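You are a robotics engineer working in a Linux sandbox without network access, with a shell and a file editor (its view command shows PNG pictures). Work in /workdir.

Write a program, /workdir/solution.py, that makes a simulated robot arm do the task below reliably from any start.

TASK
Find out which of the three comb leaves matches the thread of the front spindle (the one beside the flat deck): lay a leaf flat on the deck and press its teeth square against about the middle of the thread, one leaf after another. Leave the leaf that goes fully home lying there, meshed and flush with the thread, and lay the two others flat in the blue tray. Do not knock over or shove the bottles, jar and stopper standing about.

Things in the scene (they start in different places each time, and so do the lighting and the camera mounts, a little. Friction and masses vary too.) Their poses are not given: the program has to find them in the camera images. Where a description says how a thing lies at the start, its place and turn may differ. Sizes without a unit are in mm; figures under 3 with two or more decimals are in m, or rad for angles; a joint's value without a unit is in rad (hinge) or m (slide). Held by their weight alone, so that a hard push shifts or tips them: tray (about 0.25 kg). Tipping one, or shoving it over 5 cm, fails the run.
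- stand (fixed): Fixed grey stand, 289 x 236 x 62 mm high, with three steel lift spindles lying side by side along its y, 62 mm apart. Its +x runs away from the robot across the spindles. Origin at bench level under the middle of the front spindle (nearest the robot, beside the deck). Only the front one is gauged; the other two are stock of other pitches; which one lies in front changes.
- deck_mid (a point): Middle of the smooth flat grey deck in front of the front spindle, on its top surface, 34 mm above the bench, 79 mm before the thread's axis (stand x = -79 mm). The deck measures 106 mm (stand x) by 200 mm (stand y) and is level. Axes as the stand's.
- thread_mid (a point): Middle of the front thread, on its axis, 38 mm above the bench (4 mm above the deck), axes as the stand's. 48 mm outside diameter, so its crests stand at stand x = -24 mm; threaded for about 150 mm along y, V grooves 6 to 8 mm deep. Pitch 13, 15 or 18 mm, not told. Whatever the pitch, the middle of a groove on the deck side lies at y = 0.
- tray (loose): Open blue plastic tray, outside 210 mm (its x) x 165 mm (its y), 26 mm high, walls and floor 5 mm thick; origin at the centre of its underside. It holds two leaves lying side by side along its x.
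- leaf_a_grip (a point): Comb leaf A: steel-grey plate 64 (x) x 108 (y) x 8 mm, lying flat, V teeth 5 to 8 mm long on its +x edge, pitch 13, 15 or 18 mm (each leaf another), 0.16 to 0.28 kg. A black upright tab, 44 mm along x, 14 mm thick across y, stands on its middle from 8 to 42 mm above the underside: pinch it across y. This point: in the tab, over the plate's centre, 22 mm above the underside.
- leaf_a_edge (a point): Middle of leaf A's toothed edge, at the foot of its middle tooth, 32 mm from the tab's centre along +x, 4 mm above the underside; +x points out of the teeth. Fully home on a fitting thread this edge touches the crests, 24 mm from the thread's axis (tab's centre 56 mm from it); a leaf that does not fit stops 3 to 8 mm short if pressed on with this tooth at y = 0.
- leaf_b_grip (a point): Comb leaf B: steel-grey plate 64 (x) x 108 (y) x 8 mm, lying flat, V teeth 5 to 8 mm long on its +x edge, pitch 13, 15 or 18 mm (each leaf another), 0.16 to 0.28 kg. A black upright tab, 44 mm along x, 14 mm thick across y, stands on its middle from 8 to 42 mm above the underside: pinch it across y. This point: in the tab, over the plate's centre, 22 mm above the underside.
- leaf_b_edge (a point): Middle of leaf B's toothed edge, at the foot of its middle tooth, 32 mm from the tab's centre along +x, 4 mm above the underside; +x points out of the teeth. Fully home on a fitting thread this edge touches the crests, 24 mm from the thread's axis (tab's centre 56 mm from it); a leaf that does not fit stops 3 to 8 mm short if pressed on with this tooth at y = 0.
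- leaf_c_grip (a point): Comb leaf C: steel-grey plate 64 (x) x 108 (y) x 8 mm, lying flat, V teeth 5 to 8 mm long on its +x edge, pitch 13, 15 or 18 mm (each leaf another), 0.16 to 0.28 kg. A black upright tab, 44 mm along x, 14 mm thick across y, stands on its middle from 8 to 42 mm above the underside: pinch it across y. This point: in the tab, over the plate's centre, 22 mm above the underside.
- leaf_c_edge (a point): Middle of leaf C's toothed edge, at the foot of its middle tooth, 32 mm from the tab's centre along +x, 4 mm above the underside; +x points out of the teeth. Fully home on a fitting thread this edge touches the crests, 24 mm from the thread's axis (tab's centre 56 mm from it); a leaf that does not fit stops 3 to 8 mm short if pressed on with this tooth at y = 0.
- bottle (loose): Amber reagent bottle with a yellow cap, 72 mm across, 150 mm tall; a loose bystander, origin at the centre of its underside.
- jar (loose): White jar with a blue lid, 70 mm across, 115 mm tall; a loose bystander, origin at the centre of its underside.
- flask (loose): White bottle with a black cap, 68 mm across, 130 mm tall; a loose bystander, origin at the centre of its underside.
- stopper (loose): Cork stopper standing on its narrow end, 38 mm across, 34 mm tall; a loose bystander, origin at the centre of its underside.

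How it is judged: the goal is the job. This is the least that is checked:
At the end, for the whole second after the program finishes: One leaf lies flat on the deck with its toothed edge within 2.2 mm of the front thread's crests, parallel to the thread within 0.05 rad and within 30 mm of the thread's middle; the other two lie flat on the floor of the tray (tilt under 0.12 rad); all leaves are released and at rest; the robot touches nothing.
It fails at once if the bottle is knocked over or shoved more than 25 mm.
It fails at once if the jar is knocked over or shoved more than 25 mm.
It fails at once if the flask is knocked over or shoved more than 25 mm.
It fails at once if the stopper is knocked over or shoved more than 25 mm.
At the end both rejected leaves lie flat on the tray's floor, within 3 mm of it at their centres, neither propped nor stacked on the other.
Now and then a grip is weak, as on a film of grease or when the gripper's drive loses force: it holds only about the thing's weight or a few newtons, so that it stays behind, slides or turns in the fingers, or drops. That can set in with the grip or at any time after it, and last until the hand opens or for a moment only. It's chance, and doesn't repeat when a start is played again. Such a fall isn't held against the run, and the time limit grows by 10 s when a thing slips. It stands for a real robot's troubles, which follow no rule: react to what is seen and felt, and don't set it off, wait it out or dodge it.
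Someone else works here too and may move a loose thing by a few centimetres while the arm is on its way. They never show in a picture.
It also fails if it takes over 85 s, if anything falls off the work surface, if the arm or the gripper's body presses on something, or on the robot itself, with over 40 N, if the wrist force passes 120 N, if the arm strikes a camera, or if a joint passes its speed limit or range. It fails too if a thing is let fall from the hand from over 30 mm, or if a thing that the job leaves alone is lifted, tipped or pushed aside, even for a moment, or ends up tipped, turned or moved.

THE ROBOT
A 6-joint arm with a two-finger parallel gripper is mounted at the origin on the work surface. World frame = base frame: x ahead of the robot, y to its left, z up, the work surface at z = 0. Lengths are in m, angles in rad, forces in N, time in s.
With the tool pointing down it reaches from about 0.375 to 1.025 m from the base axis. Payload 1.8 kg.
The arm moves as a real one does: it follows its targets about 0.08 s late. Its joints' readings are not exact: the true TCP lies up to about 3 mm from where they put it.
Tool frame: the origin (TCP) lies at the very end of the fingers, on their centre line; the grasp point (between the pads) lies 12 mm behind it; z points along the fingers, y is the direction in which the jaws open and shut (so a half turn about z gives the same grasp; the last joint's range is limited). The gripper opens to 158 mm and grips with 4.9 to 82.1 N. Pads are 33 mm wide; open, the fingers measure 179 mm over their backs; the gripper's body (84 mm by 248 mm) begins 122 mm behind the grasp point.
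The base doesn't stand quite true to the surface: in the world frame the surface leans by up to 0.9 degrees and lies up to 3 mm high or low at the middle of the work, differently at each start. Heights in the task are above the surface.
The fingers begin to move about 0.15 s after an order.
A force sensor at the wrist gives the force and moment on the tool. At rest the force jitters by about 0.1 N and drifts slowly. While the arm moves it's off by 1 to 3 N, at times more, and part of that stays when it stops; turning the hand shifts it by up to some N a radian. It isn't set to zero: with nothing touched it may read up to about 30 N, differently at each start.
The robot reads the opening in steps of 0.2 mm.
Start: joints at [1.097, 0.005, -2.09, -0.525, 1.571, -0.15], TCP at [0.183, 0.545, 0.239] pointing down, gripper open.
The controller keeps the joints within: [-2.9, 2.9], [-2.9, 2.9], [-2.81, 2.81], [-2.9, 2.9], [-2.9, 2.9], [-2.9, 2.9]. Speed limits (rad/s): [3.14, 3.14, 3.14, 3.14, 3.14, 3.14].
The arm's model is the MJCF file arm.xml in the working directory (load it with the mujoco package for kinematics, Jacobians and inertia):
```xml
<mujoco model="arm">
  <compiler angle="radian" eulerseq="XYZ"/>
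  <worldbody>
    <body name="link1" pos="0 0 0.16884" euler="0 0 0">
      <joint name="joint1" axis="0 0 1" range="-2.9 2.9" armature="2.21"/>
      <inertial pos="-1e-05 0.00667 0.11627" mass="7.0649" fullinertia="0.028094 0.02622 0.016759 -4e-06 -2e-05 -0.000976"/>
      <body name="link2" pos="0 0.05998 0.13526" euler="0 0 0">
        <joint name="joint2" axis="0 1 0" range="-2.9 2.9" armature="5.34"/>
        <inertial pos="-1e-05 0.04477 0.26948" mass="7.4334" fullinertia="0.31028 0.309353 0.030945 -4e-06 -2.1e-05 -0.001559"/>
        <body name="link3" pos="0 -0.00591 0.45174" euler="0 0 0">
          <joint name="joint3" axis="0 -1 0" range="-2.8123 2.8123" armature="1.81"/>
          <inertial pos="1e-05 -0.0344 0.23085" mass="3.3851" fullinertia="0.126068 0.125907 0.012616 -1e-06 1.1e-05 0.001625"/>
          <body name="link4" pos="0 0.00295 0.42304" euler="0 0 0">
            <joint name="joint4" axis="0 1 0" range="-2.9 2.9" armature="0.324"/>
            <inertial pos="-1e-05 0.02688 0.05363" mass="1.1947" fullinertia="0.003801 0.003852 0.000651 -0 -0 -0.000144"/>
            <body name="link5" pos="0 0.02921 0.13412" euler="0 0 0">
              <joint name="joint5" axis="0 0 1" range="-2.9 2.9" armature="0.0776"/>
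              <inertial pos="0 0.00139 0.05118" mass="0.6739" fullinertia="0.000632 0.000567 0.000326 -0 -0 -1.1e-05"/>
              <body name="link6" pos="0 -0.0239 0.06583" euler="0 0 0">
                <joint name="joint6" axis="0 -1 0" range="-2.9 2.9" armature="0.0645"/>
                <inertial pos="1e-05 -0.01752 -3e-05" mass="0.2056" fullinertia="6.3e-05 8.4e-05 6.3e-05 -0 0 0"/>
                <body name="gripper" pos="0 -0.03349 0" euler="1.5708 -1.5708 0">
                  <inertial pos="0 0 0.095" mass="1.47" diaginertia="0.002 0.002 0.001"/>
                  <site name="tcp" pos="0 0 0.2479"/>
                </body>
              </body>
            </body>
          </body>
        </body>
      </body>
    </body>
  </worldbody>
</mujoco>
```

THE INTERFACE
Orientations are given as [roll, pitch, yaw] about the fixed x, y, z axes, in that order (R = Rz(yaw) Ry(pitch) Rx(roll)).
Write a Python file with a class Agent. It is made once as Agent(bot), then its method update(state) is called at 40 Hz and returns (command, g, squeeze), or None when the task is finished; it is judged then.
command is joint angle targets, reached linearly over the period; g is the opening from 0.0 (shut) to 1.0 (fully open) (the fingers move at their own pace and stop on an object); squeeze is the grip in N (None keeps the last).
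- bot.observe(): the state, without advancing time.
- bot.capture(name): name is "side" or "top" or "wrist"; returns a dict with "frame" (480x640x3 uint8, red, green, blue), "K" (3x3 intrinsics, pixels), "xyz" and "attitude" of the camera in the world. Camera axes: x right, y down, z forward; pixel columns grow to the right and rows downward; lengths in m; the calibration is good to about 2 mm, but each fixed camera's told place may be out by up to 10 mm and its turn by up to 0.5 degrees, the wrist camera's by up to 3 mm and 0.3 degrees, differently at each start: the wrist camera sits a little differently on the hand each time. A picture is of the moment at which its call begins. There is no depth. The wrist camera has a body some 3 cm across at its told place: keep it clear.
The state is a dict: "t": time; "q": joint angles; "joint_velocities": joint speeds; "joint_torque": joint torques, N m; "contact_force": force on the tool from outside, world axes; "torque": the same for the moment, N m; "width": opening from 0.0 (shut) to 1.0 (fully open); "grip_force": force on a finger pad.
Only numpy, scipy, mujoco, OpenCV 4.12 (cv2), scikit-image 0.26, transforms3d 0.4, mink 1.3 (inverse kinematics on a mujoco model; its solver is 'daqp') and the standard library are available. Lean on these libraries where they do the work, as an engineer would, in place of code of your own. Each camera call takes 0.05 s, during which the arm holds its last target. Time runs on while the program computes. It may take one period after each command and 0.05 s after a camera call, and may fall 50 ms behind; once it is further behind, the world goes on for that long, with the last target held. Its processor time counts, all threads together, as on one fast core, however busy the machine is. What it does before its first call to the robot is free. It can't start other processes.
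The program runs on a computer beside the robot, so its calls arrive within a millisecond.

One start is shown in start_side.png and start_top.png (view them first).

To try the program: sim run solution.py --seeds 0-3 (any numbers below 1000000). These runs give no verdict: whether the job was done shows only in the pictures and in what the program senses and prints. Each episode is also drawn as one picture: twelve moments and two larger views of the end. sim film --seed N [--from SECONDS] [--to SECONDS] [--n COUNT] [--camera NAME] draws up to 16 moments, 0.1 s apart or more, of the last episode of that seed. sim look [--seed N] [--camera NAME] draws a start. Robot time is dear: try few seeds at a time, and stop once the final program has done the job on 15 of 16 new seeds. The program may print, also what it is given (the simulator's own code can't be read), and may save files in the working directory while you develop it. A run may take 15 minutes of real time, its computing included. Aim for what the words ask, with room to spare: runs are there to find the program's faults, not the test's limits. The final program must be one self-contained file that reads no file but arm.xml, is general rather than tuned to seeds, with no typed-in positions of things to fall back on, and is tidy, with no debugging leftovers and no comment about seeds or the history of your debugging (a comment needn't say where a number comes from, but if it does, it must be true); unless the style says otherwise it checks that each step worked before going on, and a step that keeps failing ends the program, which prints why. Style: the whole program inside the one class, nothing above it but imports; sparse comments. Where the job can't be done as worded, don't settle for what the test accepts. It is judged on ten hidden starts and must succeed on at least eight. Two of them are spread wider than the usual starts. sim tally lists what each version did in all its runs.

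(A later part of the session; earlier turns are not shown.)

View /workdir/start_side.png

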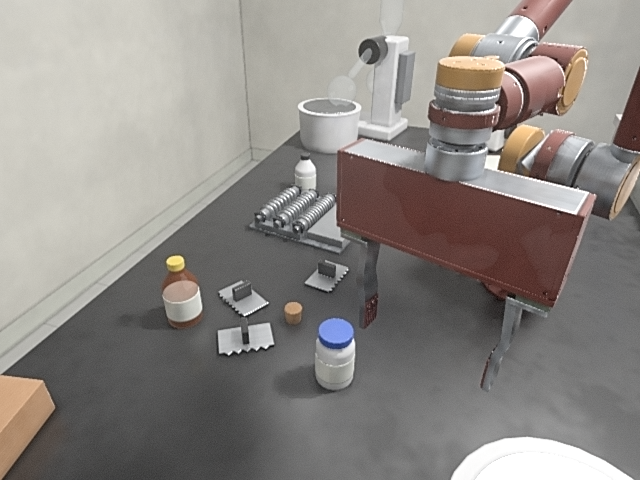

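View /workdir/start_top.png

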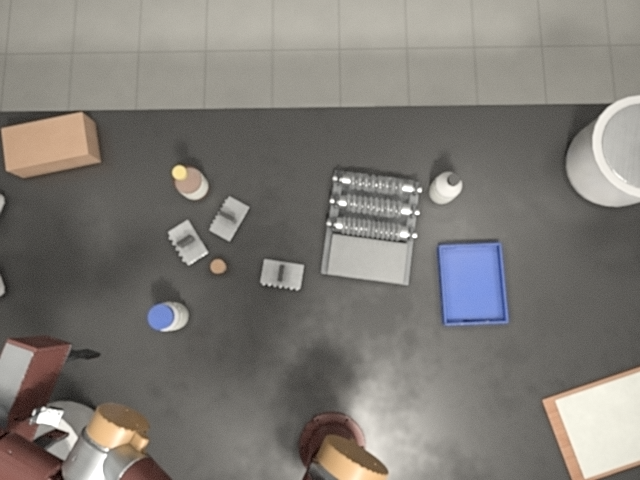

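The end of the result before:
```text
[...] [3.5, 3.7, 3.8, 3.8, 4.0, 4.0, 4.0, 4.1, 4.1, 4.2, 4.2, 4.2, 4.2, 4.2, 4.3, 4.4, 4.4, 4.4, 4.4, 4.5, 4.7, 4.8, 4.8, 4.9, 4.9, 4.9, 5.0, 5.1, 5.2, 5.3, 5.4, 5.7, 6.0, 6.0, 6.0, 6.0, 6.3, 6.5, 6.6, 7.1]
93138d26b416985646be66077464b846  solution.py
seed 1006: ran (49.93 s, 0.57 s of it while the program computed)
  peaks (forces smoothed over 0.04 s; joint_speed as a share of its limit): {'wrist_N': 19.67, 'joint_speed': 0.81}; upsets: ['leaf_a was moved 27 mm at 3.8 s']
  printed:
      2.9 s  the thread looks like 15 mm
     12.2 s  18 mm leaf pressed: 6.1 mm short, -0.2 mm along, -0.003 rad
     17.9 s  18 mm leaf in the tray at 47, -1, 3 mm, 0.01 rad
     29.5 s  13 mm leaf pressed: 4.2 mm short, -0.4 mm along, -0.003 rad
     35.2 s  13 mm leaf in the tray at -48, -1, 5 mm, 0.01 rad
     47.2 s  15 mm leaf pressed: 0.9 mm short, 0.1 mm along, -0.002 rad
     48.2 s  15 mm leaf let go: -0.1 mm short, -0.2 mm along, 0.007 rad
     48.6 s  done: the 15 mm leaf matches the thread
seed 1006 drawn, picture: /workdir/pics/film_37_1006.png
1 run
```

```bash
cd /workdir; sim run solution.py --seeds 2000-2003
```

View /workdir/pics/film_37_1006.png

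```text
seed 2000: ran (53.42 s, 0.54 s of it while the program computed)
  peaks (forces smoothed over 0.04 s; joint_speed as a share of its limit): {'wrist_N': 18.08, 'joint_speed': 0.82}; upsets: ['leaf_a was moved 18 mm at 0.9 s']
  printed:
      3.0 s  the thread looks like 15 mm
      7.6 s  18 mm leaf: the grip went weak
     18.1 s  18 mm leaf pressed: 6.9 mm short, -0.2 mm along, -0.003 rad
     23.6 s  18 mm leaf in the tray at 49, -1, 7 mm, -0.01 rad
     33.6 s  13 mm leaf pressed: 4.5 mm short, -0.4 mm along, 0.006 rad
     39.4 s  13 mm leaf in the tray at -48, -1, 8 mm, 0.00 rad
     51.1 s  15 mm leaf pressed: 0.8 mm short, 1.7 mm along, 0.002 rad
     52.1 s  15 mm leaf let go: -0.1 mm short, 2.7 mm along, -0.011 rad
     52.1 s  done: the 15 mm leaf matches the thread
seed 2001: ran (47.63 s, 0.48 s of it while the program computed)
  peaks (forces smoothed over 0.04 s; joint_speed as a share of its limit): {'wrist_N': 18.89, 'joint_speed': 0.82}
  printed:
      2.9 s  the thread looks like 15 mm
     14.0 s  18 mm leaf pressed: 5.7 mm short, -1.9 mm along, 0.007 rad
     19.5 s  18 mm leaf in the tray at 49, 0, 4 mm, -0.00 rad
     30.1 s  13 mm leaf pressed: 3.4 mm short, 0.8 mm along, 0.009 rad
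     35.4 s  13 mm leaf in the tray at -48, -1, 5 mm, -0.01 rad
     45.0 s  15 mm leaf pressed: -0.3 mm short, 1.1 mm along, 0.005 rad
     46.0 s  15 mm leaf let go: 0.5 mm short, 1.9 mm along, -0.007 rad
     46.3 s  done: the 15 mm leaf matches the thread
seed 2002: ran (49.58 s, 0.47 s of it while the program computed)
  peaks (forces smoothed over 0.04 s; joint_speed as a share of its limit): {'wrist_N': 17.98, 'joint_speed': 0.82}
  printed:
      2.8 s  the thread looks like 13 mm
     13.7 s  18 mm leaf pressed: 6.0 mm short, 0.3 mm along, -0.001 rad
     19.4 s  18 mm leaf in the tray at 48, -1, 3 mm, -0.01 rad
     29.6 s  15 mm leaf pressed: 4.4 mm short, -1.0 mm along, 0.002 rad
     35.1 s  15 mm leaf in the tray at -50, -1, 3 mm, -0.00 rad
     46.9 s  13 mm leaf pressed: -0.2 mm short, 0.2 mm along, 0.006 rad
     47.9 s  13 mm leaf let go: 0.2 mm short, 0.1 mm along, 0.007 rad
     48.3 s  done: the 13 mm leaf matches the thread
seed 2003: ran (52.8 s, 0.45 s of it while the program computed)
  peaks (forces smoothed over 0.04 s; joint_speed as a share of its limit): {'wrist_N': 23.91, 'joint_speed': 0.82}
  printed:
      2.9 s  the thread looks like 15 mm
      6.5 s  13 mm leaf: the grip went weak
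     17.3 s  13 mm leaf pressed: 3.2 mm short, 0.3 mm along, 0.011 rad
     22.7 s  13 mm leaf in the tray at 47, -1, 3 mm, -0.01 rad
     33.8 s  18 mm leaf pressed: 6.0 mm short, -2.4 mm along, 0.007 rad
     39.4 s  18 mm leaf in the tray at -50, -1, 4 mm, -0.00 rad
     50.1 s  15 mm leaf pressed: -0.1 mm short, 1.3 mm along, 0.006 rad
     51.1 s  15 mm leaf let go: 0.5 mm short, 1.2 mm along, -0.000 rad
     51.5 s  done: the 15 mm leaf matches the thread
seed 2000 drawn, picture: /workdir/pics/film_41_2000.png
seed 2001 drawn, picture: /workdir/pics/film_41_2001.png
seed 2002 drawn, picture: /workdir/pics/film_41_2002.png
seed 2003 drawn, picture: /workdir/pics/film_41_2003.png
4 run
```

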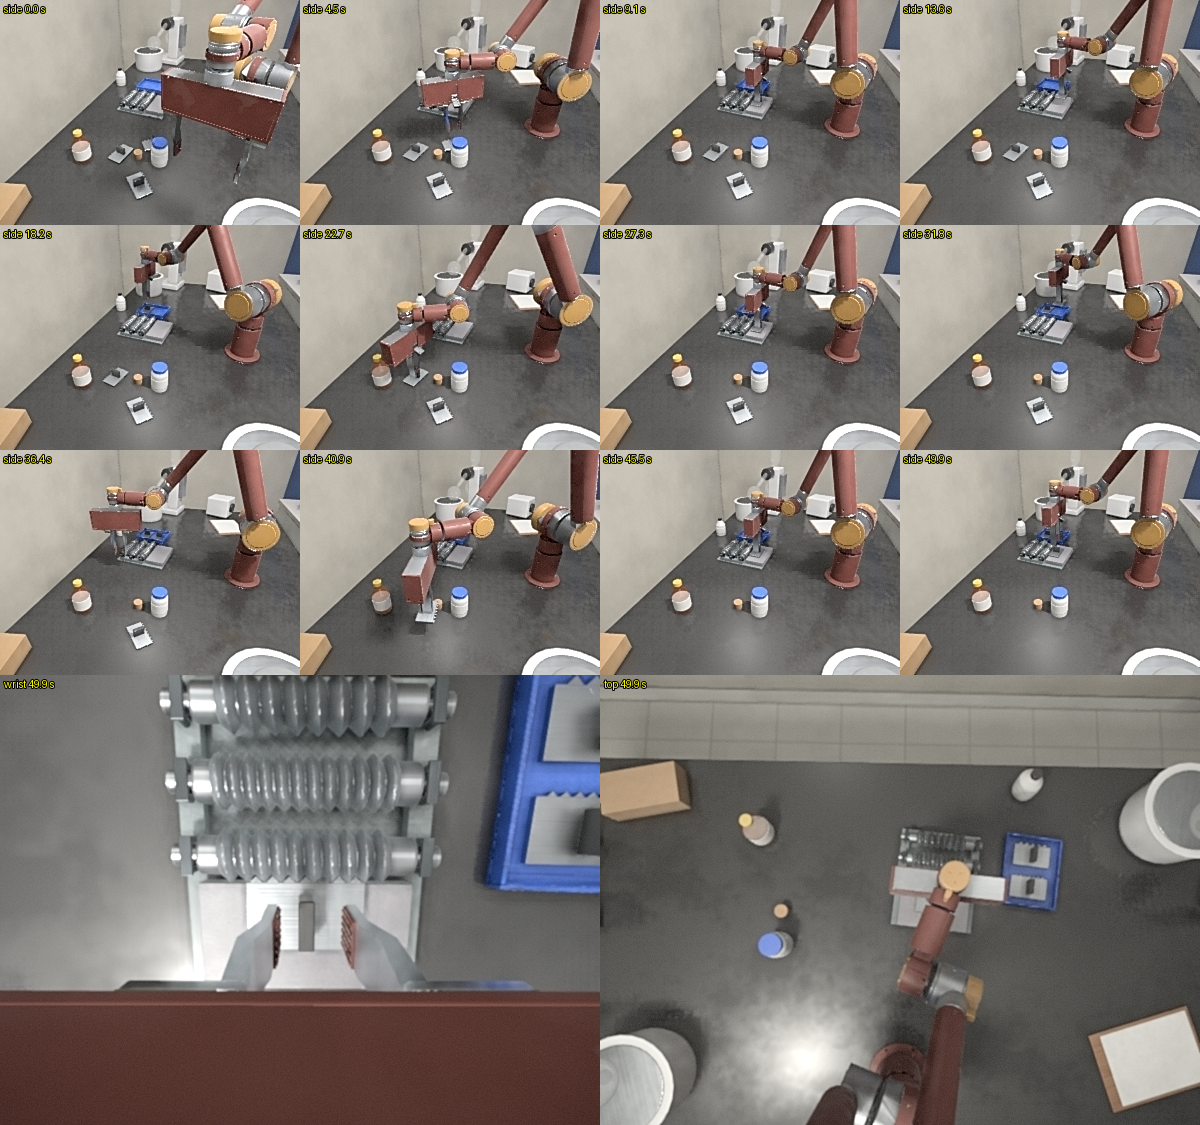

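```bash
cd /workdir; cat > dev/ends.py <<'E'
import sys,cv2,numpy as np,glob
rows=[]
for s in sys.argv[1:]:
    f=sorted(glob.glob(f'pics/film_*_{s}.png'),key=lambda f:int(f.split('_')[1]))[-1]
    im=cv2.imread(f); first=im[:225,:300]; last=im[450:675,900:]
    r=np.hstack([np.vstack([first,last]),im[675:]]); cv2.putText(r,s,(310,440),0,1,(0,255,255),2); rows.append(r)
cv2.imwrite('m.png',np.vstack(rows))
E
python dev/ends.py 2000 2001 2002 2003
```

View /workdir/m.png

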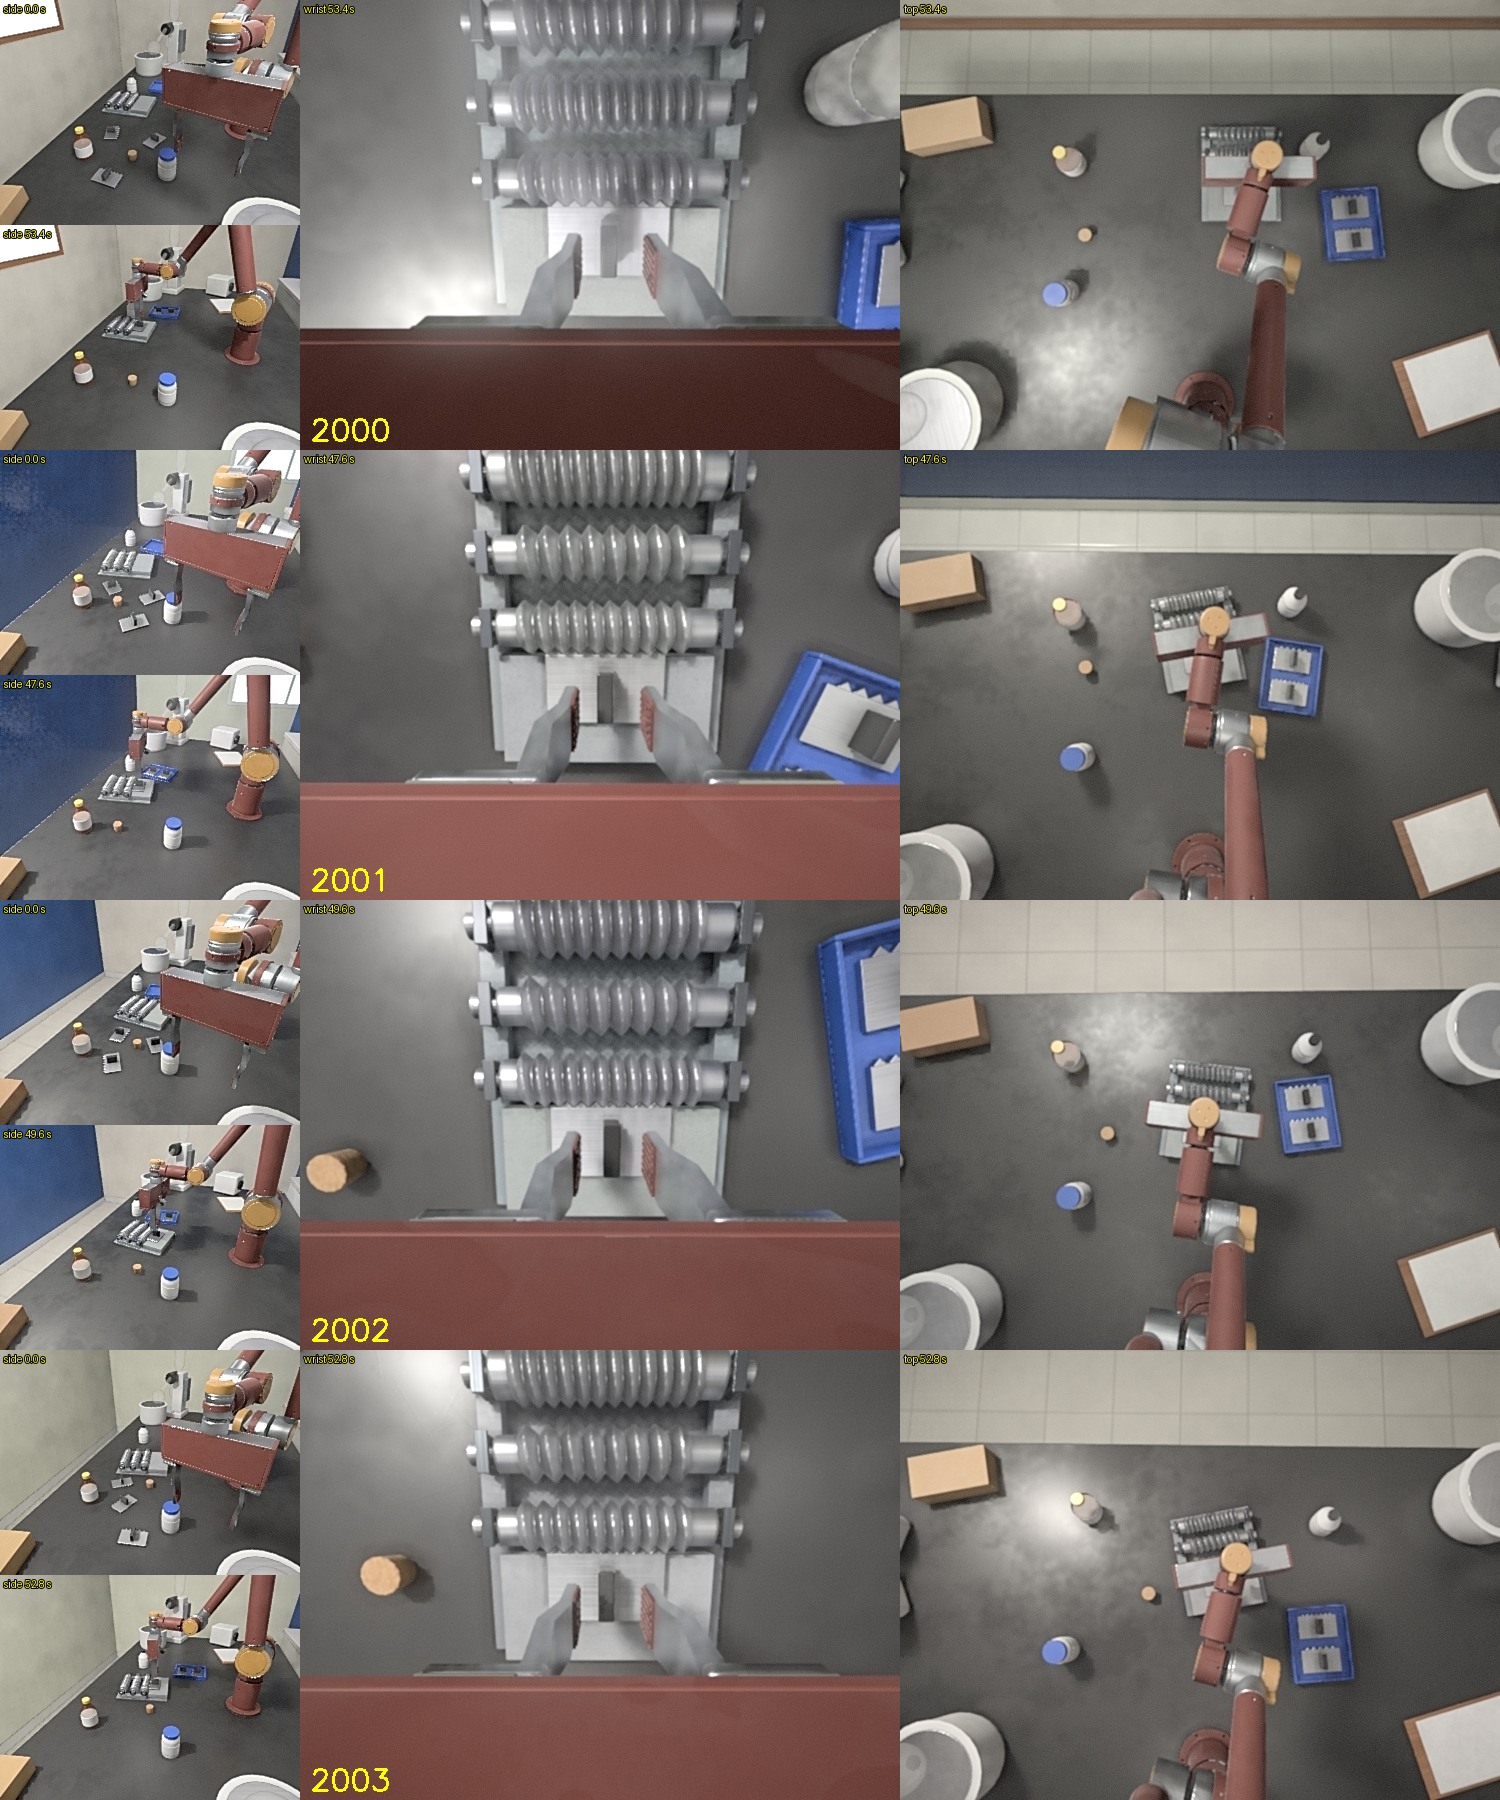

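```bash
cd /workdir; sim run solution.py --seeds 2004-2007; python dev/ends.py 2004 2005 2006 2007
```

View /workdir/m.png

```text
seed 2004: ran (48.73 s, 0.35 s of it while the program computed)
  peaks (forces smoothed over 0.04 s; joint_speed as a share of its limit): {'wrist_N': 19.97, 'joint_speed': 0.82}; upsets: ['leaf_a was moved 35 mm at 0.9 s']
  printed:
      2.9 s  the thread looks like 18 mm
     12.9 s  13 mm leaf pressed: 3.7 mm short, -0.0 mm along, -0.001 rad
     18.4 s  13 mm leaf in the tray at 49, -1, 4 mm, -0.00 rad
     29.7 s  15 mm leaf pressed: 4.6 mm short, -1.8 mm along, 0.001 rad
     35.0 s  15 mm leaf in the tray at -49, -1, 2 mm, 0.00 rad
     46.0 s  18 mm leaf pressed: -0.2 mm short, 0.8 mm along, 0.000 rad
     47.0 s  18 mm leaf let go: -0.0 mm short, 0.8 mm along, -0.000 rad
     47.4 s  done: the 18 mm leaf matches the thread
seed 2005: ran (55.61 s, 0.51 s of it while the program computed)
  peaks (forces smoothed over 0.04 s; joint_speed as a share of its limit): {'wrist_N': 18.03, 'joint_speed': 0.82}; upsets: ['leaf_a was moved 27 mm at 3.3 s']
  printed:
      2.7 s  the thread looks like 18 mm
     12.7 s  13 mm leaf pressed: 4.3 mm short, -0.6 mm along, 0.003 rad
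     18.6 s  13 mm leaf in the tray at 48, -1, 4 mm, 0.00 rad
     23.2 s  15 mm leaf: the grip went weak
     26.7 s  15 mm leaf: the grip went weak
     36.8 s  15 mm leaf pressed: 4.7 mm short, -2.0 mm along, -0.001 rad
     42.9 s  15 mm leaf in the tray at -48, -1, 3 mm, 0.00 rad
     52.9 s  18 mm leaf pressed: 0.2 mm short, 0.2 mm along, -0.000 rad
     53.9 s  18 mm leaf let go: 0.5 mm short, 0.3 mm along, 0.001 rad
     54.3 s  done: the 18 mm leaf matches the thread
seed 2006: ran (51.96 s, 2.41 s of it while the program computed)
  peaks (forces smoothed over 0.04 s; joint_speed as a share of its limit): {'wrist_N': 16.75, 'joint_speed': 0.82}; upsets: ['leaf_a was moved 24 mm at 6.3 s']
  printed:
      7.1 s  the thread looks like 13 mm
     15.7 s  18 mm leaf pressed: 6.3 mm short, -2.0 mm along, -0.002 rad
     21.7 s  18 mm leaf in the tray at 47, -1, 3 mm, -0.00 rad
     32.8 s  15 mm leaf pressed: 4.9 mm short, -0.6 mm along, 0.005 rad
     38.6 s  15 mm leaf in the tray at -49, -1, 4 mm, -0.00 rad
     49.3 s  13 mm leaf pressed: 0.0 mm short, 0.3 mm along, 0.005 rad
     50.3 s  13 mm leaf let go: -0.1 mm short, 0.4 mm along, 0.004 rad
     50.7 s  done: the 13 mm leaf matches the thread
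seed 2007: ran (46.18 s, 0.33 s of it while the program computed)
  peaks (forces smoothed over 0.04 s; joint_speed as a share of its limit): {'wrist_N': 17.56, 'joint_speed': 0.49}; upsets: ['leaf_a was moved 34 mm at 0.9 s']
  printed:
      2.6 s  the thread looks like 13 mm
     11.3 s  15 mm leaf pressed: 5.5 mm short, -1.2 mm along, -0.002 rad
     17.0 s  15 mm leaf in the tray at 49, -2, 11 mm, 0.00 rad
     27.9 s  18 mm leaf pressed: 6.7 mm short, -0.5 mm along, 0.002 rad
     33.5 s  18 mm leaf in the tray at -48, -1, 5 mm, -0.00 rad
     43.5 s  13 mm leaf pressed: 1.0 mm short, -0.2 mm along, -0.002 rad
     44.5 s  13 mm leaf let go: 0.7 mm short, -0.2 mm along, 0.001 rad
     44.9 s  done: the 13 mm leaf matches the thread
seed 2004 drawn, picture: /workdir/pics/film_45_2004.png
seed 2005 drawn, picture: /workdir/pics/film_45_2005.png
seed 2006 drawn, picture: /workdir/pics/film_45_2006.png
seed 2007 drawn, picture: /workdir/pics/film_45_2007.png
4 run
```

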